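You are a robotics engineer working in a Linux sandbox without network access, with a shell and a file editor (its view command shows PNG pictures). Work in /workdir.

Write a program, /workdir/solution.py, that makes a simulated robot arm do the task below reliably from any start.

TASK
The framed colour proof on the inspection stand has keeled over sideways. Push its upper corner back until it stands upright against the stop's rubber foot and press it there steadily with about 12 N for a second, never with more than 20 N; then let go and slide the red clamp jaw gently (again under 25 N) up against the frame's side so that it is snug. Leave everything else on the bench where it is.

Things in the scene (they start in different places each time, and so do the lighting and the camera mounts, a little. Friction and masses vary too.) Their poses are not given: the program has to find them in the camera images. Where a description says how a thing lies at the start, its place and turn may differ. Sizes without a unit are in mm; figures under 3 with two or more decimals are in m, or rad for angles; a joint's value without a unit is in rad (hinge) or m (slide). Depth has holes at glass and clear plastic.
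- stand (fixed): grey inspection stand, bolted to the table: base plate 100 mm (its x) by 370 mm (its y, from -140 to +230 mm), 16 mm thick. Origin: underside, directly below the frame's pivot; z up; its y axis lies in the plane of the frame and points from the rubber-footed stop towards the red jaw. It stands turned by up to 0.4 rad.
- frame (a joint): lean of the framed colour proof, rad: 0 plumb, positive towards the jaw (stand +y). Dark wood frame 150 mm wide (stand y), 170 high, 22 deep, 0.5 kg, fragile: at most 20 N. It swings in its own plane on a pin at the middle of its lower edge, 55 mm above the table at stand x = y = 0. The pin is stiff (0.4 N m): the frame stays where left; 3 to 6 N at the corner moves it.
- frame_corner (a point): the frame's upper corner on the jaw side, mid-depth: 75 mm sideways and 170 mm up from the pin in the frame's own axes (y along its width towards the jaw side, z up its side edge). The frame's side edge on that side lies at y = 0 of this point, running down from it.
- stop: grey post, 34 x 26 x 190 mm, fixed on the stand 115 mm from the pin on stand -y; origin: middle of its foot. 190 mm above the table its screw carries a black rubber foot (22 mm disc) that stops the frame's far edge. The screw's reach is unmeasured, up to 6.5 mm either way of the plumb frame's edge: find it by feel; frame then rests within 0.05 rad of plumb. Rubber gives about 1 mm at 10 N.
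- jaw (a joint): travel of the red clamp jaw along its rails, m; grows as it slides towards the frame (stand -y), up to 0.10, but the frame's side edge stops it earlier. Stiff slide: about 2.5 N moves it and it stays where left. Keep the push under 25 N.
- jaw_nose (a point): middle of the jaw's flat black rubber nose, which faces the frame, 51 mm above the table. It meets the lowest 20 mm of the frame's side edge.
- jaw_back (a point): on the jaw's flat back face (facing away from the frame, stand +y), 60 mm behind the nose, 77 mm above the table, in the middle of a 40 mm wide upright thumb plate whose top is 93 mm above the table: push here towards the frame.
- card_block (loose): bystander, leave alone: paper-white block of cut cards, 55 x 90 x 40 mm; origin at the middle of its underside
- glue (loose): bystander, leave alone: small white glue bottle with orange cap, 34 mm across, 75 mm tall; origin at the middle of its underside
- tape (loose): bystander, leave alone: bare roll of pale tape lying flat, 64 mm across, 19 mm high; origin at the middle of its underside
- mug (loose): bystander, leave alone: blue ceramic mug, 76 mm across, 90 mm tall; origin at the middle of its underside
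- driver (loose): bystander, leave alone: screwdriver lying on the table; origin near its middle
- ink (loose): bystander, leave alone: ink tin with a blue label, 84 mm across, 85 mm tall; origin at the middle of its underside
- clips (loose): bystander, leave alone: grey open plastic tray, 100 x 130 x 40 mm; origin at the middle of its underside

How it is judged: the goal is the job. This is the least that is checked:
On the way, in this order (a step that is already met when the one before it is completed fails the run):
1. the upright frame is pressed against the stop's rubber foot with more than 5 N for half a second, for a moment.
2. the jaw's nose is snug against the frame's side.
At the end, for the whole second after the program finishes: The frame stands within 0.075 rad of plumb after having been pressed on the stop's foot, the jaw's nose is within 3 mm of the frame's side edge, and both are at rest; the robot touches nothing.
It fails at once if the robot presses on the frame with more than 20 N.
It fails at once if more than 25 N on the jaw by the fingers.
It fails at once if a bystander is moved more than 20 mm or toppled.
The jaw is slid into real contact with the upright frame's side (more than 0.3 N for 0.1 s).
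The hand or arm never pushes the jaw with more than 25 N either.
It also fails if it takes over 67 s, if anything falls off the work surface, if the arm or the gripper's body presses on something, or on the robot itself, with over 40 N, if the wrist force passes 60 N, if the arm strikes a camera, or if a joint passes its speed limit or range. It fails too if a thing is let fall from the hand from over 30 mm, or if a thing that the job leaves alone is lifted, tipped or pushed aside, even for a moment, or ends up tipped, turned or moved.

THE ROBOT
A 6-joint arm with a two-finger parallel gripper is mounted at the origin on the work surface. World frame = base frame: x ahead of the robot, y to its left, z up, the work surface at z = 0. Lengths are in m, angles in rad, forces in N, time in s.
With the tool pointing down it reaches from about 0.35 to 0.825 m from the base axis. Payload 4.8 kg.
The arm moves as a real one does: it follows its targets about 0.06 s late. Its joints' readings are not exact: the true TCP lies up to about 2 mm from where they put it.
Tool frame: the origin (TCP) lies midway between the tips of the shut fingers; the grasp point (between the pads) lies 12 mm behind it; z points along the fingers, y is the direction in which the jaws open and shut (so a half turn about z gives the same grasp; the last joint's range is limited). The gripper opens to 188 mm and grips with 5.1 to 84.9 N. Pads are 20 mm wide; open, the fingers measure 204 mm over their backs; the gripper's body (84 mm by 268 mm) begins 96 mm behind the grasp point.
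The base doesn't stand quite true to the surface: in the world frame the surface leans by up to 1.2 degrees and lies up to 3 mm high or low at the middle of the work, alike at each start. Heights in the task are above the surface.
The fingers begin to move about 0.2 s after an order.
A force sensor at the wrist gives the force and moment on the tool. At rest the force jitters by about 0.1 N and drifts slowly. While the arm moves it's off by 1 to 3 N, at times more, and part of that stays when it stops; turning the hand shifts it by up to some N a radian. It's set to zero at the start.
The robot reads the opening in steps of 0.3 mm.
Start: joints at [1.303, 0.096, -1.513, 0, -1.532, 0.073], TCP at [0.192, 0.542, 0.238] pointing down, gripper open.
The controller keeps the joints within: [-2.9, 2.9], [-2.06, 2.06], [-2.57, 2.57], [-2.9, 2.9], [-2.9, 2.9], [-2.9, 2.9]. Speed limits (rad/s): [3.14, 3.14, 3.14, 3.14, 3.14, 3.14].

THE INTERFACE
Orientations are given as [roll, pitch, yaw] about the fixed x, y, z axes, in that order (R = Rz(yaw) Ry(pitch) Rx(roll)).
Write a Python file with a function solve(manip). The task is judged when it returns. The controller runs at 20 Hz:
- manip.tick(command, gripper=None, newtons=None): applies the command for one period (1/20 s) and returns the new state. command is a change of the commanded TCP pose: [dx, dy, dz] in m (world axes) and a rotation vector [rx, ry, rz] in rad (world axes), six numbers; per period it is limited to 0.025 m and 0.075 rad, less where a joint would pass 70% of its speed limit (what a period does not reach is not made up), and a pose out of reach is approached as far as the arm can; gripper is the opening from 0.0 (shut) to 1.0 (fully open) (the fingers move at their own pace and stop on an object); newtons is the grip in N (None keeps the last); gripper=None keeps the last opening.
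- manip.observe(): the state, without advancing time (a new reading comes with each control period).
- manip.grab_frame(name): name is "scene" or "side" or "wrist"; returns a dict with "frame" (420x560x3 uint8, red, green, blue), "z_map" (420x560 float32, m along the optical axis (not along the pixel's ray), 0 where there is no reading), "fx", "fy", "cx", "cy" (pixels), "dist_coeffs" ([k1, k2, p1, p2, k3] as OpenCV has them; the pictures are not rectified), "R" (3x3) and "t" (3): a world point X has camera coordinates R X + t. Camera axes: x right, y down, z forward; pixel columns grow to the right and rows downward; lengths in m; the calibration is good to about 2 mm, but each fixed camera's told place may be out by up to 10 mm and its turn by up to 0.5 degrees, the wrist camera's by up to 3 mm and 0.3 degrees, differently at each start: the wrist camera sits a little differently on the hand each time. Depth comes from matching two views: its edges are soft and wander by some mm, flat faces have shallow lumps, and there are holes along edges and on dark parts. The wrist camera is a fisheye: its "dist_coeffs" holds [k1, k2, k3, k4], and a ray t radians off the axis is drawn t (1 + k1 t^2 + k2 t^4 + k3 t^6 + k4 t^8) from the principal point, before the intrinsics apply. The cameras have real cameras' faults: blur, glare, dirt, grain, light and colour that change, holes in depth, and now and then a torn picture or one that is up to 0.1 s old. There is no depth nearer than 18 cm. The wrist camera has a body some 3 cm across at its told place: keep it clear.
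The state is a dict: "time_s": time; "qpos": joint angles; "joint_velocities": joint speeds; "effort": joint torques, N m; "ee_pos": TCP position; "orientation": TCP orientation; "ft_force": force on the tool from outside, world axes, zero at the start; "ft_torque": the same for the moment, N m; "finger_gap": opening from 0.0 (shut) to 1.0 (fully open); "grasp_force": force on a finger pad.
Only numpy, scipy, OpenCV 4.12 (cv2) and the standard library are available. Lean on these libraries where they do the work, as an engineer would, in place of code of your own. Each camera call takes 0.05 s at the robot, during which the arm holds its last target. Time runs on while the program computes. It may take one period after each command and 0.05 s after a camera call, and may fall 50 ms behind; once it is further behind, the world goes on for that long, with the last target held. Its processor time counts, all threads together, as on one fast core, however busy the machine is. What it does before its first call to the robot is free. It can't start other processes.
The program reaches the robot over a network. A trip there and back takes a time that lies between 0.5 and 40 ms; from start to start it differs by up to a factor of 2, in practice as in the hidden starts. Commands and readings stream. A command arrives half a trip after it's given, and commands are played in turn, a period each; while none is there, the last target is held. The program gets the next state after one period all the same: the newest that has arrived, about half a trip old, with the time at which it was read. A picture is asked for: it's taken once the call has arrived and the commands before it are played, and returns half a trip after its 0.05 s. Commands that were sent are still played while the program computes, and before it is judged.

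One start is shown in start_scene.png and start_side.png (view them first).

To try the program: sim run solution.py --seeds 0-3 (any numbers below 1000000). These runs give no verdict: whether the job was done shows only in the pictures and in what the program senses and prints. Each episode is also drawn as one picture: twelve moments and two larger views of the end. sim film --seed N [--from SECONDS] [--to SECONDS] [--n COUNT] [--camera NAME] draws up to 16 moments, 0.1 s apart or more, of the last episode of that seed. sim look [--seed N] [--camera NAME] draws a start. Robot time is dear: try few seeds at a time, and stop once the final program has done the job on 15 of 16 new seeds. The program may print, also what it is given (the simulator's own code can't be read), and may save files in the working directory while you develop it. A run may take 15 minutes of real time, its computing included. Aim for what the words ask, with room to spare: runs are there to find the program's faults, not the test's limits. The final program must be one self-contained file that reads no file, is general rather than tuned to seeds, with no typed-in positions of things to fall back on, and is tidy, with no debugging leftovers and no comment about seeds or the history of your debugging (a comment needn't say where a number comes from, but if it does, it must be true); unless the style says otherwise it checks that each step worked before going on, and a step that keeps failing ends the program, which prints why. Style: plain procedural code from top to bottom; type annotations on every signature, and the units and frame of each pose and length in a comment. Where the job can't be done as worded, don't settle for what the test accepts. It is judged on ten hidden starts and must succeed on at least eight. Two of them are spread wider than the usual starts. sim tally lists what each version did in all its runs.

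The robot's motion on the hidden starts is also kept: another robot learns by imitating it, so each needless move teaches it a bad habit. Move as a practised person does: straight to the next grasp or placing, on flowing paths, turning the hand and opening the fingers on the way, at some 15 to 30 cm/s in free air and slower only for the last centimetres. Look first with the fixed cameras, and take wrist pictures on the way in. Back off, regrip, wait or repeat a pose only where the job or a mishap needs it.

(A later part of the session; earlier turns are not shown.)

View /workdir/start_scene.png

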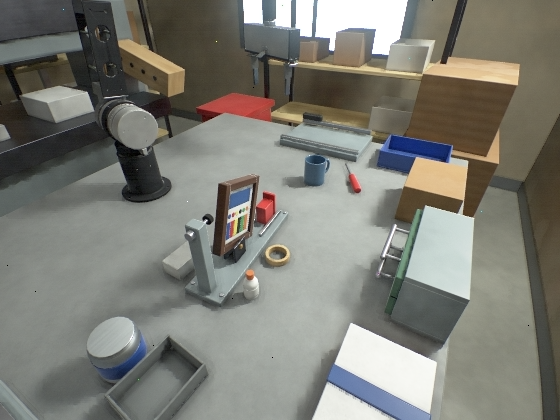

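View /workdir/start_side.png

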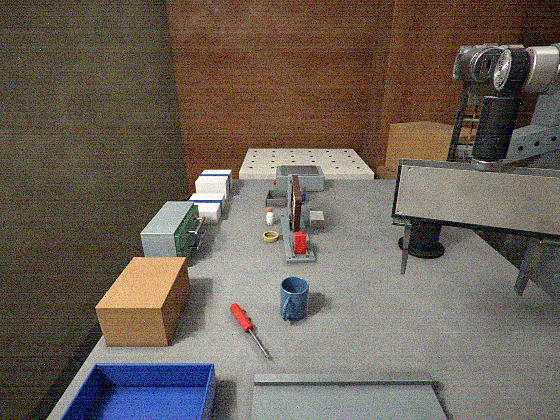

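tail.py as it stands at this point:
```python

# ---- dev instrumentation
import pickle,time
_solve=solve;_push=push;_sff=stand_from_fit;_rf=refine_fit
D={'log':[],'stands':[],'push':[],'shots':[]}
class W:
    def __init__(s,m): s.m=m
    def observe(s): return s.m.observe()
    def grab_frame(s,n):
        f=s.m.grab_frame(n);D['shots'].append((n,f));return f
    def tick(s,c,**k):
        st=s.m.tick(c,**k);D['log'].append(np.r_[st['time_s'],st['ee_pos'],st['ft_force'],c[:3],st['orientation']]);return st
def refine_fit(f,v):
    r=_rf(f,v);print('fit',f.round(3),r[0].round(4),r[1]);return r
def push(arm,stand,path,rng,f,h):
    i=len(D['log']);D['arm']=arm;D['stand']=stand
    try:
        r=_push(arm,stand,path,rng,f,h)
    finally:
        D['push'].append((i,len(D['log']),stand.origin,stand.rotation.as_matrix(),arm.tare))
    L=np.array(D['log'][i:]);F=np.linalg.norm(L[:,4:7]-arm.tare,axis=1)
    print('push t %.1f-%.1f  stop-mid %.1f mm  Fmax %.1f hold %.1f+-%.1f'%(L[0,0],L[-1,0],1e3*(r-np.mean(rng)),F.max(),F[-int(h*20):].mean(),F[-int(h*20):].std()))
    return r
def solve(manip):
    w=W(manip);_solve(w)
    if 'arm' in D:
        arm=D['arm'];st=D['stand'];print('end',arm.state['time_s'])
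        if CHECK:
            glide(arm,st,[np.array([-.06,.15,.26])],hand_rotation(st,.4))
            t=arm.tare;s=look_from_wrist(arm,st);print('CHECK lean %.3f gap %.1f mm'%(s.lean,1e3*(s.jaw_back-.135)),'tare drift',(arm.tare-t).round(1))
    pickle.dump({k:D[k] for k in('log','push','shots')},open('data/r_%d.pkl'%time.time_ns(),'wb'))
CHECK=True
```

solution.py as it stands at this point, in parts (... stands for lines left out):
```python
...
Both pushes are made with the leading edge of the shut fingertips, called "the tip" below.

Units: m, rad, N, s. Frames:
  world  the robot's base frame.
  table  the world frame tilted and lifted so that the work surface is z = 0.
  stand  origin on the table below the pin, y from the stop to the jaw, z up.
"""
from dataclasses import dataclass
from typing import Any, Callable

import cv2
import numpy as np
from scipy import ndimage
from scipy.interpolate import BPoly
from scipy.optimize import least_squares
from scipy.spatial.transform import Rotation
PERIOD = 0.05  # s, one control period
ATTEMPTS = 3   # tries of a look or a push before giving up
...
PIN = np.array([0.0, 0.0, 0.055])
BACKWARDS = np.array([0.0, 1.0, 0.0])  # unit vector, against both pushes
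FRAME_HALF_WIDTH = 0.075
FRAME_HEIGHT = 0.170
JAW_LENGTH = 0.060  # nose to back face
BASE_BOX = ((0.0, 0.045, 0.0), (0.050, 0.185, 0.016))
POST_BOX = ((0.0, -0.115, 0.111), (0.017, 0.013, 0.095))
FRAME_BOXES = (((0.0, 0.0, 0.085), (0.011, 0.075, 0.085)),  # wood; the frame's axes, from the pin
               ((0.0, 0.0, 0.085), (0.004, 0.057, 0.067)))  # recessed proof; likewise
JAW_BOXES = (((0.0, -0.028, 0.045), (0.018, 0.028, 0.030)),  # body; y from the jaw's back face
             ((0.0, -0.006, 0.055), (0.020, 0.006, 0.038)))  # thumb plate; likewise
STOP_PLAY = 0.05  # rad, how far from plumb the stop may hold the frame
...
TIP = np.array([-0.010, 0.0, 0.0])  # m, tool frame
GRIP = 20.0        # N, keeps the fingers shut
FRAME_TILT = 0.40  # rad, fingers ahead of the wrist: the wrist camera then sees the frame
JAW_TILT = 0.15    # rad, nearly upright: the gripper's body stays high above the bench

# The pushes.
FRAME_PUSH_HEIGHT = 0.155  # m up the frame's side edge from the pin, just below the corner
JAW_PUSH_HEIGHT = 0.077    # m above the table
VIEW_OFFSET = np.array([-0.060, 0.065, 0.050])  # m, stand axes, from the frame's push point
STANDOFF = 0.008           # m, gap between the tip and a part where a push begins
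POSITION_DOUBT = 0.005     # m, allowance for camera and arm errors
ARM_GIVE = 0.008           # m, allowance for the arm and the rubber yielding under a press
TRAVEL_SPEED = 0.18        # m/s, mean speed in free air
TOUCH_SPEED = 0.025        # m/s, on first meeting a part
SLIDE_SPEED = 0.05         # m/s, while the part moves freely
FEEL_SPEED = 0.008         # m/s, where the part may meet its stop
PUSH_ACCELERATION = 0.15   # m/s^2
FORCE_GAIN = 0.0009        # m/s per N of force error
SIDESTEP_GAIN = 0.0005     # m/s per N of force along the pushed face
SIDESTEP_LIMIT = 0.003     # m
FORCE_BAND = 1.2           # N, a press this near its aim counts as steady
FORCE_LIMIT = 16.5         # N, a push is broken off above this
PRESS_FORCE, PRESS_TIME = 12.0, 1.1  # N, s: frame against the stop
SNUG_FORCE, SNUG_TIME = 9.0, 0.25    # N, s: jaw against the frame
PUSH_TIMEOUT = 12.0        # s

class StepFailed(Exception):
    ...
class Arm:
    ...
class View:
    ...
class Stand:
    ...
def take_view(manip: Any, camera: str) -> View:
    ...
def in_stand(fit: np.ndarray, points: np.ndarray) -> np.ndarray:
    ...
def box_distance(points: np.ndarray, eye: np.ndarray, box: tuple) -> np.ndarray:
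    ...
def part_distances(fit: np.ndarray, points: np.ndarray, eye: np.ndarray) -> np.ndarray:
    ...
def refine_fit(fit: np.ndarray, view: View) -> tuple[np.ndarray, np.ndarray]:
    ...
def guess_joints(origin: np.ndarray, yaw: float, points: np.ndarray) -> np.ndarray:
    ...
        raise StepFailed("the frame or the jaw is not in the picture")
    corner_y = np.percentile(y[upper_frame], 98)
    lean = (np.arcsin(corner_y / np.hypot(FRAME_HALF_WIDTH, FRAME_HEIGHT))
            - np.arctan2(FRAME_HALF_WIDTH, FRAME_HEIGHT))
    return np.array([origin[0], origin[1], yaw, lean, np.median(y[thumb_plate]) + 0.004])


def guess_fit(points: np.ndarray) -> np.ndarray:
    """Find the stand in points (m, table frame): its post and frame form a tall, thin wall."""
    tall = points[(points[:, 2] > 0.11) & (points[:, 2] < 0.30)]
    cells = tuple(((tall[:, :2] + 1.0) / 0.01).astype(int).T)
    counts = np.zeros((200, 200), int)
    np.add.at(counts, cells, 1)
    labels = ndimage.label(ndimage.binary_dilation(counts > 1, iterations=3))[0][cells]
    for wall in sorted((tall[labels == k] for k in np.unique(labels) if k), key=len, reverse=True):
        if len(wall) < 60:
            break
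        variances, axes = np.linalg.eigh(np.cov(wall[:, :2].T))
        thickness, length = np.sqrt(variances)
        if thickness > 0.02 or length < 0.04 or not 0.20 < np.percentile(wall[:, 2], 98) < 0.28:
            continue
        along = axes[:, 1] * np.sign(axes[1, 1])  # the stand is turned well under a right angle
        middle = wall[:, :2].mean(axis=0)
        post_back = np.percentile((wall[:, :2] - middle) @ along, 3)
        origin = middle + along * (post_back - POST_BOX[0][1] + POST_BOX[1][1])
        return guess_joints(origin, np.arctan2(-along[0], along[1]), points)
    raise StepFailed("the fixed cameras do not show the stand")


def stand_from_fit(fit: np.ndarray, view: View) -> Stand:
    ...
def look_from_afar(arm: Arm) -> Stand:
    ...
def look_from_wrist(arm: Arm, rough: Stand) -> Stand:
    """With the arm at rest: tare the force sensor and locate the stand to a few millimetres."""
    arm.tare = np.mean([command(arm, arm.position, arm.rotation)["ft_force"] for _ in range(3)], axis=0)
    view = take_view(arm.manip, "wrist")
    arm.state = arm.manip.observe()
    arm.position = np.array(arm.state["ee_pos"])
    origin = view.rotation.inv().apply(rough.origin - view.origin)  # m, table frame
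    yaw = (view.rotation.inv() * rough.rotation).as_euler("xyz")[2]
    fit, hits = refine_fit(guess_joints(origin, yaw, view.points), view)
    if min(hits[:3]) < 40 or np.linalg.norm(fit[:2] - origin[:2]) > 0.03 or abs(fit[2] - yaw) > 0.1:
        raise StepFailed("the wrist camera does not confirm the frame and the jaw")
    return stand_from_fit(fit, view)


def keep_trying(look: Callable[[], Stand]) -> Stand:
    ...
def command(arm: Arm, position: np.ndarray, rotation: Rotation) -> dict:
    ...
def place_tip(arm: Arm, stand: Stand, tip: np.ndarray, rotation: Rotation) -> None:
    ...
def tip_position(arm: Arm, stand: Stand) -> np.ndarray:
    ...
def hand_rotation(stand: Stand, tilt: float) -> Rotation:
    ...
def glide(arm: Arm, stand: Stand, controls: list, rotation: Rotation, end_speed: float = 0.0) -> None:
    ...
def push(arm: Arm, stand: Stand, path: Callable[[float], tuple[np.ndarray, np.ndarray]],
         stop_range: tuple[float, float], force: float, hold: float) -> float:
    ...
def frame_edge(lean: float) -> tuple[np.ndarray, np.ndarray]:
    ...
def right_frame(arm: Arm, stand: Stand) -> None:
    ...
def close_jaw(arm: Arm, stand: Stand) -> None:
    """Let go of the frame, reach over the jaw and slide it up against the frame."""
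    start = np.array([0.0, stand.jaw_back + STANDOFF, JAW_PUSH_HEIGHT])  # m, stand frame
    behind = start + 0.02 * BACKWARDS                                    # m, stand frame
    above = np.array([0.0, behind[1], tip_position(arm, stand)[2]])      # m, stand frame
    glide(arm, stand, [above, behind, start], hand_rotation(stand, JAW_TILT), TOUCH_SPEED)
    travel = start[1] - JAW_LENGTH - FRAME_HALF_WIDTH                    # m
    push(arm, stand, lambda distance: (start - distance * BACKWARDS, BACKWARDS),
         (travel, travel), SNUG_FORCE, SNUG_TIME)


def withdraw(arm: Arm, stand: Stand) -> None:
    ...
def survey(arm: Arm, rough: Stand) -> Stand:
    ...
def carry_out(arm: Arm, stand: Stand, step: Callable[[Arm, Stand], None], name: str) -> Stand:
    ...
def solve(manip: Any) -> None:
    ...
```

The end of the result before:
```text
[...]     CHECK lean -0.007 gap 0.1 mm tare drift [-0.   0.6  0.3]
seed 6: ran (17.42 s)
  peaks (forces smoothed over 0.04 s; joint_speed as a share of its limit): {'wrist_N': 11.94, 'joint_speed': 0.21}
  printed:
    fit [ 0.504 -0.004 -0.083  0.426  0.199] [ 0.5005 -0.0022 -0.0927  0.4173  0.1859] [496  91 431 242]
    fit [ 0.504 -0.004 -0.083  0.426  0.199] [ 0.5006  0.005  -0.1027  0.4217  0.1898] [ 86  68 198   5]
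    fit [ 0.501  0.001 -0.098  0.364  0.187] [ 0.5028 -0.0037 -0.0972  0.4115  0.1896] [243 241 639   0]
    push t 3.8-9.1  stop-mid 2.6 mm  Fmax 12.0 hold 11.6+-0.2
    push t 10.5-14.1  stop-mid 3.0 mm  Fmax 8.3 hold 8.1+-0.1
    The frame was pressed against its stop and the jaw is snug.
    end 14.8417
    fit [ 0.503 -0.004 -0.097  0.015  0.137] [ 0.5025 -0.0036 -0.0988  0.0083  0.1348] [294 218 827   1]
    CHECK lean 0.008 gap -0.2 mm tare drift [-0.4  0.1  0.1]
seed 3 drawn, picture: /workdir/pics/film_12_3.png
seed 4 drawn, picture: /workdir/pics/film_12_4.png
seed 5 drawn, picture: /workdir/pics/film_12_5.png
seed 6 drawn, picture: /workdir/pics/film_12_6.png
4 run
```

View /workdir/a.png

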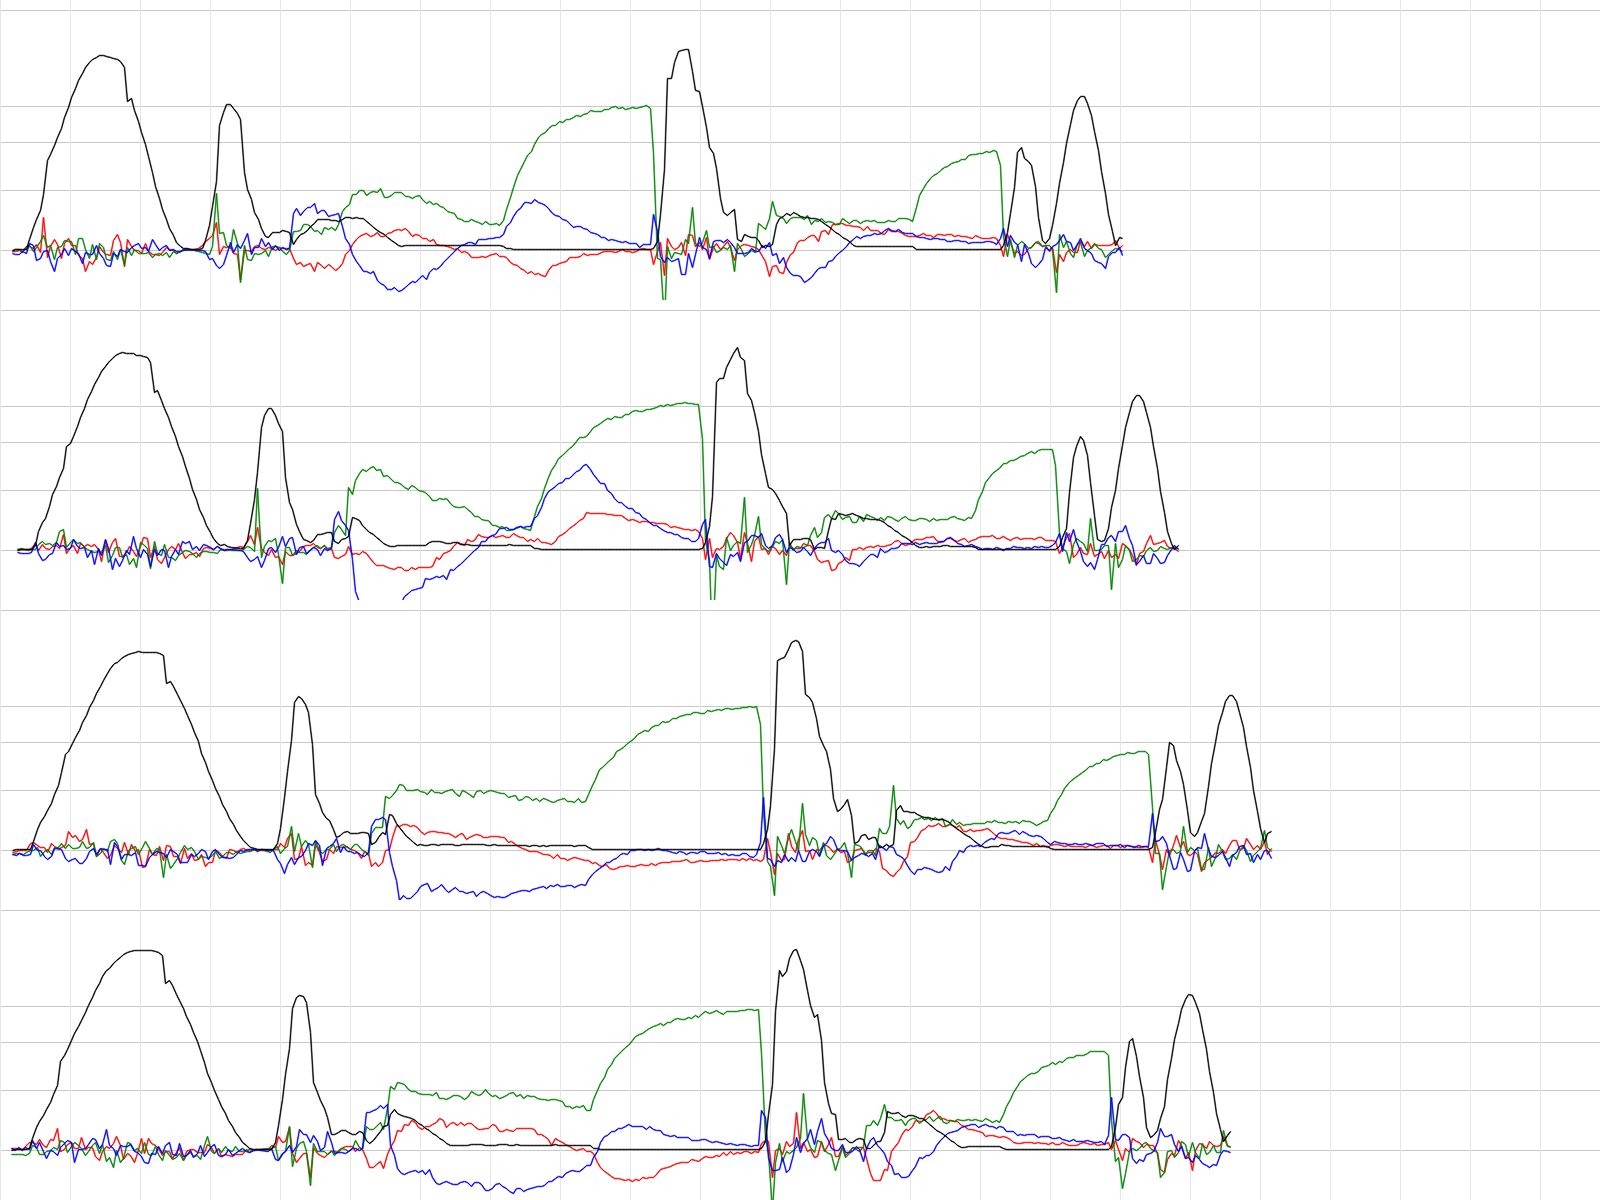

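```bash
cd /workdir; sed -i 's/^ARM_GIVE = 0.008 /ARM_GIVE = 0.010 /; s/^SIDESTEP_LIMIT = 0.003/SIDESTEP_LIMIT = 0.004/' solution.py
cp solution.py look.py; cat >> look.py <<'E'
import pickle,time
_rf=refine_fit
def refine_fit(f,v):
    r=_rf(f,v);print('fit',f.round(3),r[0].round(3),r[1]);return r
def solve(manip):
    look_from_afar(Arm(manip,None,None,None,None))
E
sim run look.py --seeds 100-123 | grep -v -e peaks -e printed
cat solution.py tail.py > dev2.py; cat >> dev2.py <<'E'
_lw=look_from_wrist;N=[0]
def look_from_wrist(arm,r):
    s=_lw(arm,r);N[0]+=1
    if N[0]==1: s.origin=s.origin+s.rotation.apply([-.04,0,0])
    if N[0]==2: s.jaw_back=s.jaw_back; 
    return s
_cj=close_jaw;M=[0]
def close_jaw(arm,stand):
    M[0]+=1
    if M[0]==1: stand.origin=stand.origin+stand.rotation.apply([0,.022,0]); stand.jaw_back-=.022
    _cj(arm,stand)
E
sim run dev2.py --seeds 7
```

```text
seed 100: ran (1.5 s, 0.07 s of it while the program computed)
    fit [ 0.492 -0.054 -0.352  0.311  0.18 ] [ 0.489 -0.053 -0.369  0.412  0.182] [703 108 506 226]
    fit [ 0.492 -0.054 -0.352  0.311  0.18 ] [ 0.49  -0.06  -0.349  0.405  0.186] [173  66 168  38]
seed 101: ran (1.47 s, 0.05 s of it while the program computed)
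    fit [ 0.592 -0.192  0.089  0.206  0.181] [ 0.587 -0.19   0.08   0.251  0.18 ] [814 128 792 421]
    fit [ 0.592 -0.192  0.089  0.206  0.181] [ 0.586 -0.198  0.078  0.26   0.185] [ 65  43 124   0]
seed 102: ran (1.5 s, 0.07 s of it while the program computed)
    fit [ 0.591 -0.122 -0.154  0.264  0.179] [ 0.586 -0.12  -0.157  0.345  0.179] [709 120 626 317]
    fit [ 0.591 -0.122 -0.154  0.264  0.179] [ 0.596 -0.129 -0.148  0.341  0.183] [124  53 139  26]
seed 103: ran (1.42 s)
    fit [ 0.617 -0.127  0.28   0.5    0.206] [ 0.61  -0.121  0.289  0.385  0.196] [278  50 578 333]
    fit [ 0.617 -0.127  0.28   0.5    0.206] [ 0.609 -0.106  0.287  0.395  0.201] [123  63 140  25]
seed 104: ran (1.44 s)
    fit [ 0.528 -0.069 -0.273  0.222  0.185] [ 0.526 -0.067 -0.299  0.273  0.184] [768 120 569 268]
    fit [ 0.528 -0.069 -0.273  0.222  0.185] [ 0.52  -0.067 -0.283  0.26   0.186] [165  65 154  37]
seed 105: ran (1.42 s)
    fit [0.526 0.032 0.021 0.233 0.185] [0.522 0.034 0.008 0.277 0.18 ] [410  69 370 235]
    fit [0.526 0.032 0.021 0.233 0.185] [ 0.52   0.031 -0.021  0.283  0.183] [ 93  71 228   0]
seed 106: ran (1.44 s)
    fit [ 0.544 -0.14  -0.022  0.396  0.198] [ 0.54  -0.138 -0.025  0.412  0.196] [625 106 620 329]
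    fit [ 0.544 -0.14  -0.022  0.396  0.198] [ 0.543 -0.133 -0.037  0.419  0.202] [ 72  48 145   8]
seed 107: ran (1.44 s)
    fit [ 0.559 -0.16   0.2    0.265  0.197] [ 0.555 -0.158  0.19   0.296  0.194] [587 102 617 353]
    fit [ 0.559 -0.16   0.2    0.265  0.197] [ 0.551 -0.154  0.195  0.28   0.197] [109  50 135  11]
seed 108: ran (1.43 s)
    fit [ 0.493 -0.114 -0.112  0.208  0.194] [ 0.488 -0.112 -0.12   0.238  0.193] [783 126 626 313]
    fit [ 0.493 -0.114 -0.112  0.208  0.194] [ 0.5   -0.114 -0.117  0.239  0.196] [ 82  52 155  10]
seed 109: ran (1.43 s)
    fit [ 0.633 -0.083 -0.12   0.261  0.201] [ 0.631 -0.082 -0.135  0.323  0.201] [647 129 650 314]
    fit [ 0.633 -0.083 -0.12   0.261  0.201] [ 0.626 -0.086 -0.138  0.314  0.205] [129  59 153  26]
seed 110: ran (1.44 s)
    fit [0.612 0.012 0.01  0.214 0.209] [ 0.609  0.015 -0.     0.241  0.203] [386  79 425 284]
    fit [0.612 0.012 0.01  0.214 0.209] [ 0.61   0.01  -0.     0.241  0.208] [114  69 201   9]
seed 111: ran (1.43 s)
    fit [ 0.585 -0.199  0.134  0.27   0.182] [ 0.579 -0.198  0.129  0.367  0.182] [713 117 773 408]
    fit [ 0.585 -0.199  0.134  0.27   0.182] [ 0.591 -0.207  0.117  0.372  0.187] [ 69  41 123  15]
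seed 112: ran (1.43 s)
    fit [ 0.607 -0.059 -0.361  0.117  0.181] [ 0.606 -0.058 -0.381  0.198  0.183] [774 129 604 263]
    fit [ 0.607 -0.059 -0.361  0.117  0.181] [ 0.598 -0.063 -0.388  0.196  0.185] [234  77 192  56]
seed 113: ran (1.54 s, 0.1 s of it while the program computed)
    fit [ 0.622 -0.015  0.063  0.26   0.195] [ 0.614 -0.012  0.093  0.289  0.19 ] [376  73 480 283]
    fit [ 0.622 -0.015  0.063  0.26   0.195] [ 0.634 -0.016  0.077  0.285  0.196] [ 72  61 193   0]
seed 114: ran (1.43 s)
    fit [ 0.461 -0.055  0.172  0.246  0.193] [ 0.455 -0.054  0.167  0.326  0.193] [487  78 446 284]
    fit [ 0.461 -0.055  0.172  0.246  0.193] [ 0.46  -0.064  0.16   0.324  0.197] [146  65 174  36]
seed 115: ran (1.44 s)
    fit [ 0.527 -0.106  0.257  0.191  0.193] [ 0.52  -0.103  0.262  0.183  0.187] [436  80 493 316]
    fit [ 0.527 -0.106  0.257  0.191  0.193] [ 0.524 -0.1    0.252  0.182  0.191] [162  63 161  34]
seed 116: ran (1.42 s)
    fit [ 0.566 -0.032  0.351  0.309  0.206] [ 0.558 -0.026  0.362  0.304  0.2  ] [193  36 414 274]
    fit [ 0.566 -0.032  0.351  0.309  0.206] [ 0.561 -0.027  0.358  0.307  0.201] [178  75 188  48]
seed 117: ran (1.42 s)
    fit [ 0.481 -0.018 -0.101  0.311  0.193] [ 0.476 -0.017 -0.109  0.3    0.185] [556  99 435 245]
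    fit [ 0.481 -0.018 -0.101  0.311  0.193] [ 0.481 -0.01  -0.119  0.305  0.19 ] [ 91  67 208   8]
seed 118: ran (1.43 s)
    fit [ 0.613 -0.021 -0.221  0.275  0.186] [ 0.607 -0.019 -0.222  0.31   0.186] [675 127 574 297]
    fit [ 0.613 -0.021 -0.221  0.275  0.186] [ 0.621 -0.02  -0.219  0.301  0.189] [199  80 188  35]
seed 119: ran (1.48 s, 0.05 s of it while the program computed)
    fit [ 0.619 -0.027 -0.261  0.374  0.196] [ 0.617 -0.025 -0.284  0.365  0.189] [663 119 571 286]
    fit [ 0.619 -0.027 -0.261  0.374  0.196] [ 0.622 -0.01  -0.282  0.338  0.192] [212  75 183  51]
seed 120: ran (1.44 s)
    fit [ 0.53  -0.221  0.131  0.257  0.19 ] [ 0.525 -0.22   0.123  0.323  0.19 ] [808 128 777 436]
    fit [ 0.53  -0.221  0.131  0.257  0.19 ] [ 0.529 -0.221  0.124  0.322  0.196] [ 82  44 109   8]
seed 121: ran (1.42 s)
    fit [ 0.575 -0.025  0.053  0.31   0.194] [ 0.569 -0.024  0.06   0.318  0.193] [442  77 468 274]
    fit [ 0.575 -0.025  0.053  0.31   0.194] [ 0.577 -0.027  0.063  0.329  0.198] [ 79  66 175   7]
seed 122: ran (1.43 s)
    fit [ 0.543 -0.094 -0.228  0.271  0.182] [ 0.539 -0.092 -0.232  0.379  0.182] [697 123 585 274]
    fit [ 0.543 -0.094 -0.228  0.271  0.182] [ 0.541 -0.105 -0.229  0.371  0.187] [146  60 171  38]
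seed 123: ran (1.43 s)
    fit [ 0.658 -0.191 -0.243  0.161  0.179] [ 0.654 -0.189 -0.254  0.223  0.178] [997 166 925 409]
    fit [ 0.658 -0.191 -0.243  0.161  0.179] [ 0.656 -0.196 -0.255  0.222  0.183] [152  57 138  31]
24 run
seed 7: stopped at 12.57 s: the program stopped with an error, or used up its computing time (12.57 s)
  peaks (forces smoothed over 0.04 s; joint_speed as a share of its limit): {'wrist_N': 2.95, 'joint_speed': 0.19}
  printed:
    Traceback (most recent call last):
      File "/workdir/dev2.py", line 415, in solve
        t=arm.tare;s=look_from_wrist(arm,st);print('CHECK lean %.3f gap %.1f mm'%(s.lean,1e3*(s.jaw_back-.135)),'tare drift',(arm.tare-t).round(1))
                     ~~~~~~~~~~~~~~~^^^^^^^^
      File "/workdir/dev2.py", line 420, in look_from_wrist
        s=_lw(arm,r);N[0]+=1
      File "/workdir/dev2.py", line 226, in look_from_wrist
        raise StepFailed("the wrist camera does not confirm the frame and the jaw")
    program.StepFailed: the wrist camera does not confirm the frame and the jaw
    fit [ 0.507  0.079 -0.22   0.24   0.21 ] [ 0.5027  0.0815 -0.2219  0.2554  0.205 ] [515  84 372 210]
    fit [ 0.507  0.079 -0.22   0.24   0.21 ] [ 0.5123  0.0814 -0.2089  0.2442  0.2091] [193  77 173  38]
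    fit [ 0.508  0.081 -0.215  0.216  0.206] [ 0.5083  0.0754 -0.213   0.258   0.2102] [229 242 710   0]
    Righting the frame failed: no stop was felt.
    fit [ 0.469  0.084 -0.213  0.247  0.212] [ 0.5049  0.0766 -0.2357  0.257   0.2102] [450 270 755  25]
    Looking again: the wrist camera does not confirm the frame and the jaw.
    fit [ 0.469  0.084 -0.213  0.251  0.212] [ 0.5046  0.0767 -0.2386  0.2566  0.21  ] [445 262 758  27]
    Looking again: the wrist camera does not confirm the frame and the jaw.
    fit [ 0.469  0.084 -0.213  0.238  0.213] [ 0.5048  0.0768 -0.2386  0.257   0.2101] [445 263 776  26]
    Giving up: the wrist camera does not confirm the frame and the jaw.
    end 11.7917
    fit [ 0.469  0.084 -0.213  0.232  0.211] [ 0.5048  0.0768 -0.2367  0.2576  0.2101] [573 241 784  50]
seed 7 drawn, picture: /workdir/pics/film_37_7.png
1 run
```

```bash
cd /workdir; sed -i 's/origin\[:2\]) > 0.03 or/origin[:2]) > 0.05 or/' solution.py
cat > cl.py <<'E'
import pickle,glob,numpy as np, solution as S,cv2
for f in sorted(glob.glob('data/r_*')):
    d=pickle.load(open(f,'rb'));_,_,o,R,t=d['push'][0]
    class M:
        def grab_frame(s,n): return [x for k,x in d['shots'] if k==n][0]
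    v=S.take_view(M(),'wrist');P=(v.rotation.apply(v.points)+v.origin-o)@R
    m=(P[:,2]>.05)&(P[:,1]>.225)&(abs(P[:,0])<.15)
    Q=P[m]
    if len(Q):
        D=np.hypot(Q[:,0],Q[:,1]-.23);print(o.round(2),Q[np.argsort(D)[min(3,len(Q)-1)]].round(3),Q[:,2].max().round(3))
E
python3 cl.py
```

View /workdir/pics/film_37_7.png

```text
[ 0.56 -0.02 -0.  ] [0.047 0.367 0.082] 0.092
[ 0.6  -0.09 -0.  ] [-0.068  0.412  0.074] 0.095
[ 0.5 -0.  -0. ] [-0.049  0.386  0.085] 0.092
[ 0.57 -0.06 -0.  ] [-0.024  0.376  0.084] 0.093
[ 0.66 -0.07 -0.  ] [0.15  0.241 0.115] 0.125
[ 0.64 -0.08 -0.  ] [0.123 0.279 0.074] 0.142
```

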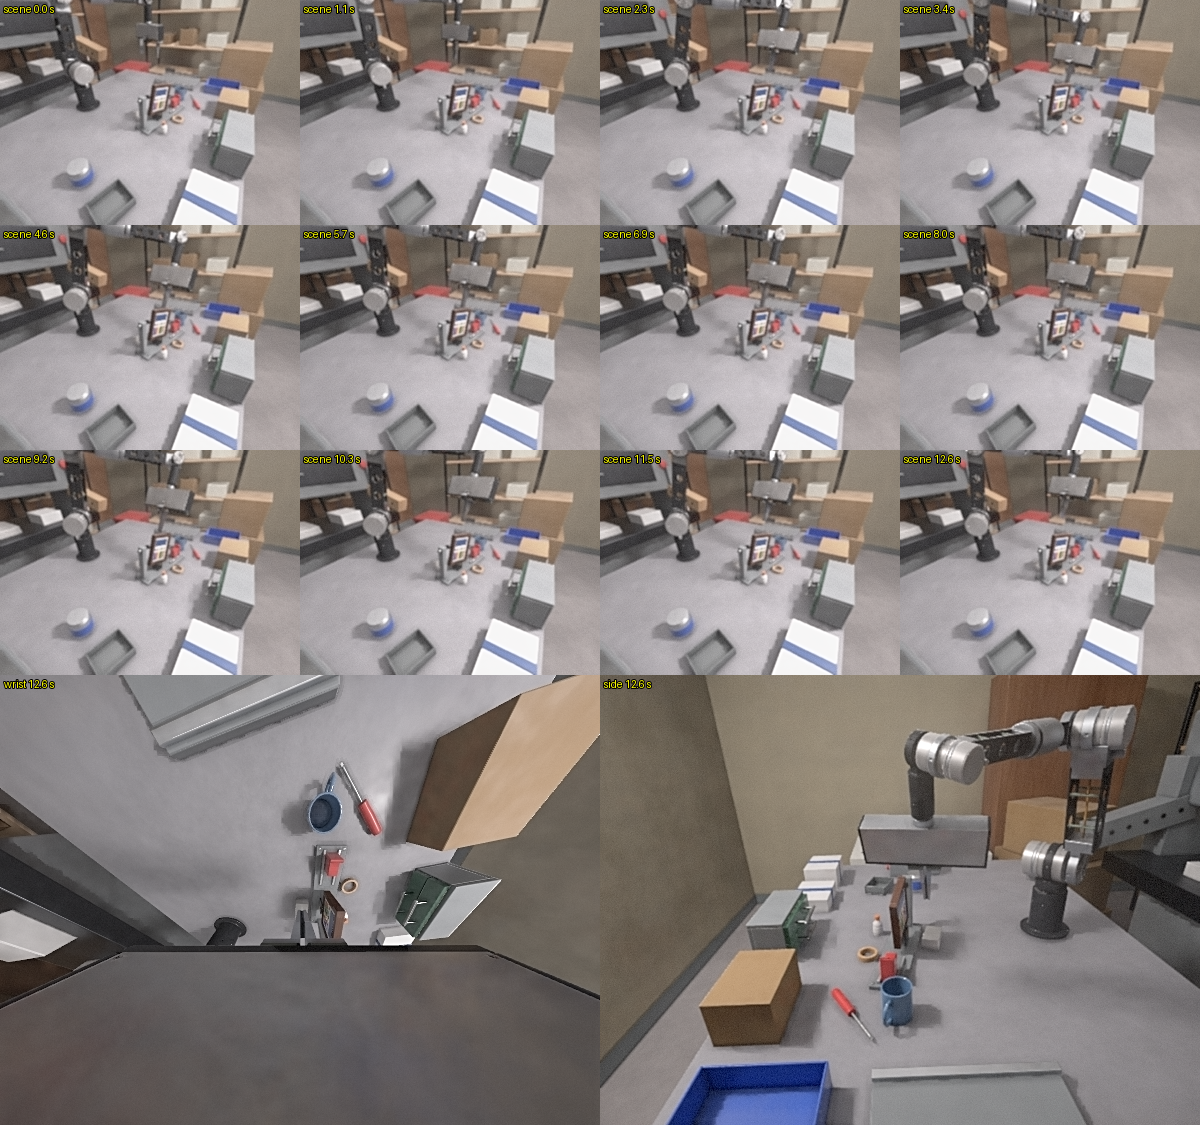

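```bash
cd /workdir; python3 - <<'E'
s=open('solution.py').read()
s=s.replace("behind = start + 0.02 * BACKWARDS                                    # m, stand frame","behind = start + 0.012 * BACKWARDS  # m, stand frame; tight, as things may stand past the base")
s=s.replace("above = np.array([0.0, behind[1], tip_position(arm, stand)[2]])      # m","above = np.array([0.0, behind[1] + 0.01, tip_position(arm, stand)[2]])  # m")
s=s.replace("FRAME_HALF_WIDTH                    # m\n","FRAME_HALF_WIDTH  # m\n")
open('solution.py','w').write(s)
t=open('dev2.py').read();open('dev2.py','w').write(s+t[t.index('\n# ---- dev'):].replace('[0,.022,0]); stand.jaw_back-=.022','[0,.03,0]); stand.jaw_back-=.03'))
E
sim run dev2.py --seeds 7; python3 cl.py | tail -1
python3 - <<'E'
import pickle,glob,numpy as np
from scipy.spatial.transform import Rotation as Ro
d=pickle.load(open(sorted(glob.glob('/workdir/data/r_*'))[-1],'rb'));L=np.array(d['log'])
i,j,o,R,t=d['push'][-1]
P=(L[:,1:4]+Ro.from_euler('xyz',L[:,10:13]).apply([-.01,0,0])-o)@R
k=d['push'][2][0];print((P[k-20:k+8]*1000).round())
E
```

```text
seed 7: stopped at 30.07 s: the program stopped with an error, or used up its computing time (30.07 s, 0.33 s of it while the program computed)
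  peaks (forces smoothed over 0.04 s; joint_speed as a share of its limit): {'wrist_N': 11.9, 'joint_speed': 0.26}
  printed:
    Traceback (most recent call last):
      File "/workdir/dev2.py", line 415, in solve
        t=arm.tare;s=look_from_wrist(arm,st);print('CHECK lean %.3f gap %.1f mm'%(s.lean,1e3*(s.jaw_back-.135)),'tare drift',(arm.tare-t).round(1))
                     ~~~~~~~~~~~~~~~^^^^^^^^
      File "/workdir/dev2.py", line 420, in look_from_wrist
        s=_lw(arm,r);N[0]+=1
      File "/workdir/dev2.py", line 226, in look_from_wrist
        raise StepFailed("the wrist camera does not confirm the frame and the jaw")
    program.StepFailed: the wrist camera does not confirm the frame and the jaw
    fit [ 0.507  0.079 -0.22   0.24   0.21 ] [ 0.5027  0.0815 -0.2219  0.2554  0.205 ] [515  84 372 210]
    fit [ 0.507  0.079 -0.22   0.24   0.21 ] [ 0.5123  0.0814 -0.2089  0.2442  0.2091] [193  77 173  38]
    fit [ 0.508  0.081 -0.215  0.217  0.206] [ 0.5076  0.0754 -0.2224  0.2594  0.2103] [248 243 695   0]
    Righting the frame failed: no stop was felt.
    fit [ 0.469  0.084 -0.222  0.251  0.212] [ 0.5048  0.0767 -0.2371  0.2583  0.2098] [408 261 771  25]
    push t 12.5-16.8  stop-mid -2.2 mm  Fmax 11.9 hold 11.5+-0.2
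    Closing the jaw failed: no stop was felt.
    fit [ 0.512  0.106 -0.237 -0.129  0.123] [ 0.5216  0.1316 -0.2186 -0.3305  0.0928] [136 174 738   2]
    Closing the jaw failed: no stop was felt.
    fit [ 0.522  0.132 -0.219 -0.284  0.232] [ 0.5258  0.1492 -0.204  -0.0294  0.2236] [285  16 761   2]
    Looking again: the wrist camera does not confirm the frame and the jaw.
    fit [ 0.522  0.132 -0.219 -0.285  0.232] [ 0.5268  0.1487 -0.1941 -0.0252  0.222 ] [258  17 764   0]
    Looking again: the wrist camera does not confirm the frame and the jaw.
    fit [ 0.522  0.132 -0.219 -0.283  0.232] [ 0.5262  0.1487 -0.1971 -0.0206  0.2238] [275  15 749   0]
    Giving up: the wrist camera does not confirm the frame and the jaw.
    end 29.05
    fit [ 0.522  0.132 -0.219 -0.283  0.231] [ 0.5299  0.1464 -0.0963  0.0964  0.2195] [167  31 590   0]
seed 7 drawn, picture: /workdir/pics/film_38_7.png
1 run
[ 0.64 -0.08 -0.  ] [0.123 0.279 0.074] 0.142
Traceback (most recent call last):
  File "<stdin>", line 6, in <module>
IndexError: list index out of range
```

```bash
cd /workdir; cat > basin.py <<'E'
import pickle,glob,numpy as np, solution as S,time
np.set_printoptions(precision=3,suppress=True,linewidth=200)
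for f in sorted(glob.glob('data/r_*')):
    d=pickle.load(open(f,'rb'));_,_,o,R,t=d['push'][0]
    for shot in [x for k,x in d['shots'] if k=='wrist'][:2]:
        class M:
            def grab_frame(s,n): return shot
        v=S.take_view(M(),'wrist');o2=v.rotation.inv().apply(o-v.origin);yaw=np.arctan2(R[1,0],R[0,0])
        f0,h=S.refine_fit(S.guess_joints(o2,yaw,v.points),v)
        def frac(f):
            x,y,z=S.in_stand(f,v.points).T;P=v.points[(abs(x)<.03)&(y>-.1)&(y<.23)&(z>.035)&(z<.27)]
            return (S.part_distances(f,P,v.eye).min(0)<.004).mean()
        out=[]
        for dx,dy in((0,.015),(0,-.015),(0,.03),(0,-.03),(.02,0),(-.02,0),(.02,.02),(-.02,-.02)):
            try:
                f1,_=S.refine_fit(S.guess_joints(f0[:2]+R[:2,:2]@[dx,dy],yaw+.02,v.points),v)
                out.append('%4.1f/%.2f'%(1e3*max(np.linalg.norm(f1[:2]-f0[:2]),abs(f1[4]-f0[4])),frac(f1)))
            except S.StepFailed: out.append('  fail   ')
        print(f0,'%.2f'%frac(f0),*out)
E
python3 basin.py
```

```text
[ 0.559 -0.018  0.374  0.254  0.185] 0.95  0.0/0.95  0.0/0.95 40.0/0.77  0.0/0.95  0.0/0.95  0.0/0.95  0.0/0.95  0.0/0.95
[ 0.559 -0.019  0.364 -0.005  0.135] 0.94  0.0/0.94  0.0/0.94   fail     0.0/0.94  0.0/0.94 18.0/0.89 18.0/0.89  0.0/0.94
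[ 0.597 -0.09   0.084  0.386  0.184] 0.97  0.0/0.97  0.0/0.97 29.5/0.82  0.0/0.97  0.1/0.97  0.0/0.97  0.1/0.97  0.0/0.97
[ 0.596 -0.089  0.076 -0.008  0.135] 0.93  0.0/0.93  0.0/0.93   fail     0.0/0.93  0.0/0.93 18.6/0.88  0.0/0.93  0.0/0.93
[ 0.503 -0.004 -0.097  0.412  0.19 ] 0.96 28.8/0.82  0.0/0.96 28.8/0.82  0.0/0.96  0.0/0.96  0.0/0.96  0.0/0.96 28.8/0.82
[ 0.502 -0.004 -0.099  0.008  0.135] 0.95  0.0/0.95  0.0/0.95   fail     0.0/0.95  0.0/0.95  0.0/0.95 18.3/0.90  0.0/0.95
[ 0.568 -0.061  0.067  0.204  0.196] 0.96  0.0/0.96  0.0/0.96 32.9/0.76  0.0/0.96  0.0/0.96  0.0/0.96  0.0/0.96  0.0/0.96
[ 0.568 -0.061  0.068 -0.005  0.135] 0.94  0.0/0.94  0.0/0.94   fail     0.0/0.94  0.0/0.94  0.0/0.94 24.8/0.76  0.0/0.94
[ 0.657 -0.072 -0.174  0.199  0.198] 0.92  0.0/0.92  0.0/0.92 39.4/0.75  0.0/0.92  0.0/0.92  0.0/0.92  0.0/0.92  0.0/0.92
[ 0.657 -0.072 -0.174 -0.007  0.135] 0.93 32.6/0.79  0.0/0.93   fail     0.0/0.93  0.0/0.93  0.0/0.93  1.9/0.73  0.0/0.93
[ 0.638 -0.08  -0.329  0.329  0.186] 0.94  0.0/0.94  0.0/0.94 36.2/0.80  0.0/0.94  0.0/0.94  0.0/0.94  0.0/0.94  0.0/0.94
[ 0.638 -0.08  -0.332 -0.01   0.135] 0.93 24.7/0.76  0.0/0.93   fail     0.0/0.93  0.0/0.93  0.0/0.93  2.0/0.75  0.0/0.93
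```

```bash
cd /workdir; python3 - <<'E'
s=open('solution.py').read()
s=s.replace('''def guess_fit(''','''def search_fit(origin: np.ndarray, yaw: float, view: View) -> np.ndarray:
    """The first fit that explains most points, from a grid round a rough origin (m, table frame)."""
    x, y, z = in_stand(np.array([origin[0], origin[1], yaw]), view.points).T
    points = view.points[(np.abs(x) < 0.08) & (y > -0.05) & (y < 0.27) & (z > 0.008) & (z < 0.27)]
    turn = Rotation.from_euler("z", yaw)
    fits = []
    for across, along in product(np.linspace(-0.02, 0.02, 5), np.linspace(-0.03, 0.03, 7)):  # m
        with suppress(StepFailed):
            fits.append(guess_joints(origin + turn.apply([across, along, 0.0]), yaw, points))
    if not fits:
        raise StepFailed("the frame or the jaw is not in the picture")
    return min(fits, key=lambda fit: np.minimum(
        part_distances(fit, points[::2], view.eye).min(axis=0), 0.01).sum())


def guess_fit(''')
s=s.replace("from dataclasses import dataclass\n","from contextlib import suppress\nfrom dataclasses import dataclass\nfrom itertools import product\n")
s=s.replace('''refine_fit(guess_joints(origin, yaw, view.points), view)
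    if min(hits[:3]) < 40 or np.linalg.norm(fit[:2] - origin[:2]) > 0.05 or abs(fit[2] - yaw) > 0.1:''','''refine_fit(search_fit(origin, yaw, view), view)
    possible = -2 * STOP_PLAY < fit[3] < 0.7 and fit[4] > FRAME_HALF_WIDTH + JAW_LENGTH - POSITION_DOUBT
    agrees = np.linalg.norm(fit[:2] - origin[:2]) < 0.05 and abs(fit[2] - yaw) < 0.1
    if min(hits[:3]) < 40 or not possible or not agrees:''')
open('solution.py','w').write(s)
b=open('basin.py').read()
b=b.replace("S.guess_joints(f0[:2]+R[:2,:2]@[dx,dy],yaw+.02,v.points)","S.search_fit(np.r_[f0[:2]+R[:2,:2]@[dx,dy]+np.random.uniform(-.004,.004,2),0],yaw+np.random.uniform(-.03,.03),v)")
open('basin.py','w').write(b)
t=open('dev2.py').read();open('dev2.py','w').write(s+t[t.index('\n# ---- dev'):].replace("N[0]==1","N[0]==-1").replace("[0,.03,0]); stand.jaw_back-=.03","[0,.024,0]); stand.jaw_back-=.024"))
E
python3 basin.py;sim run dev2.py --seeds 7; python3 cl.py | tail -1
python3 - <<'E'
import pickle,glob,numpy as np
from scipy.spatial.transform import Rotation as Ro
d=pickle.load(open(sorted(glob.glob('/workdir/data/r_*'))[-1],'rb'));L=np.array(d['log'])
i,j,o,R,t=d['push'][-1]
P=(L[:,1:4]+Ro.from_euler('xyz',L[:,10:13]).apply([-.01,0,0])-o)@R
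k=d['push'][1][0];print((P[k-20:k+8]*1000).round())
E
```

```text
[ 0.559 -0.018  0.374  0.254  0.185] 0.95  0.0/0.95  0.0/0.95  0.0/0.95  0.0/0.95  0.0/0.95  0.0/0.95  0.0/0.95  0.0/0.95
[ 0.559 -0.019  0.364 -0.005  0.135] 0.94  0.0/0.94  0.0/0.94  0.0/0.94  0.0/0.94  0.0/0.94  0.0/0.94  0.0/0.94  0.0/0.94
[ 0.597 -0.09   0.084  0.386  0.184] 0.97  0.0/0.97  0.0/0.97  0.0/0.97  0.0/0.97  0.0/0.97  0.0/0.97  0.0/0.97  0.0/0.97
[ 0.596 -0.089  0.076 -0.008  0.135] 0.93  0.0/0.93  0.0/0.93  0.0/0.93  0.0/0.93  0.0/0.93  0.0/0.93  0.0/0.93  0.0/0.93
[ 0.503 -0.004 -0.097  0.412  0.19 ] 0.96  0.0/0.96  0.0/0.96  0.0/0.96  0.0/0.96  0.0/0.96  0.0/0.96  0.0/0.96  0.0/0.96
[ 0.502 -0.004 -0.099  0.008  0.135] 0.95  0.0/0.95  0.0/0.95  0.0/0.95  0.0/0.95  0.0/0.95  0.0/0.95  0.0/0.95  0.0/0.95
[ 0.568 -0.061  0.067  0.204  0.196] 0.96  0.0/0.96  0.0/0.96  0.0/0.96  0.0/0.96  0.0/0.96  0.0/0.96  0.0/0.96  0.0/0.96
[ 0.568 -0.061  0.068 -0.005  0.135] 0.94  0.0/0.94  0.0/0.94  0.0/0.94  0.0/0.94  0.0/0.94  0.0/0.94  0.0/0.94  0.0/0.94
[ 0.657 -0.072 -0.174  0.199  0.198] 0.92  0.0/0.92  0.0/0.92  0.0/0.92  0.0/0.92  0.0/0.92  0.0/0.92  0.0/0.92  0.0/0.92
[ 0.657 -0.072 -0.174 -0.007  0.135] 0.93  0.0/0.93  0.0/0.93  0.0/0.93  0.0/0.93  0.0/0.93  0.0/0.93  0.0/0.93  0.0/0.93
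[ 0.638 -0.08  -0.329  0.329  0.186] 0.94  0.0/0.94  0.0/0.94  0.0/0.94  0.0/0.94  0.0/0.94  0.0/0.94  0.0/0.94  0.0/0.94
[ 0.638 -0.08  -0.332 -0.01   0.135] 0.93  0.0/0.93  0.0/0.93  0.0/0.93  0.0/0.93  0.0/0.93  0.0/0.93  0.0/0.93  0.0/0.93
seed 7: ran (23.17 s, 0.13 s of it while the program computed)
  peaks (forces smoothed over 0.04 s; joint_speed as a share of its limit): {'wrist_N': 11.91, 'joint_speed': 0.26}
  printed:
    fit [ 0.507  0.079 -0.22   0.24   0.21 ] [ 0.5027  0.0815 -0.2219  0.2554  0.205 ] [515  84 372 210]
    fit [ 0.507  0.079 -0.22   0.24   0.21 ] [ 0.5123  0.0814 -0.2089  0.2442  0.2091] [193  77 173  38]
    fit [ 0.505  0.072 -0.215  0.285  0.216] [ 0.5076  0.0754 -0.2224  0.2594  0.2103] [248 242 695   0]
    push t 3.8-8.0  stop-mid -2.8 mm  Fmax 11.9 hold 11.6+-0.2
    Closing the jaw failed: no stop was felt.
    fit [ 0.509  0.079 -0.222  0.022  0.143] [ 0.5072  0.0757 -0.2267  0.0429  0.144 ] [256 201 752   2]
    push t 17.6-19.8  stop-mid 2.5 mm  Fmax 8.4 hold 8.3+-0.1
    The frame was pressed against its stop and the jaw is snug.
    end 20.5917
    fit [ 0.507  0.076 -0.227  0.044  0.138] [ 0.508   0.0753 -0.2188  0.0458  0.1363] [292 216 824   3]
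    CHECK lean 0.046 gap 1.3 mm tare drift [ 0.1 -0.3  0.1]
seed 7 drawn, picture: /workdir/pics/film_39_7.png
1 run
[ 0.51  0.08 -0.  ] [-0.034  0.276  0.082] 0.092
[[  5.  97. 208.]
 [  5. 110. 206.]
 [  4. 122. 203.]
 [  4. 135. 200.]
 [  4. 149. 195.]
 [  4. 162. 188.]
 [  4. 174. 180.]
 [  4. 185. 170.]
 [  3. 195. 160.]
 [  3. 204. 150.]
 [  3. 211. 140.]
 [  2. 216. 130.]
 [  2. 219. 119.]
 [  2. 221. 110.]
 [  1. 221. 100.]
 [  0. 220.  91.]
 [  0. 220.  85.]
 [  0. 218.  81.]
 [  1. 217.  79.]
 [  1. 216.  77.]
 [  2. 214.  76.]
 [  3. 212.  77.]
 [  2. 213.  77.]
 [  1. 213.  77.]
 [  1. 212.  77.]
 [  0. 211.  77.]
 [  0. 210.  77.]
 [  0. 210.  77.]]
```

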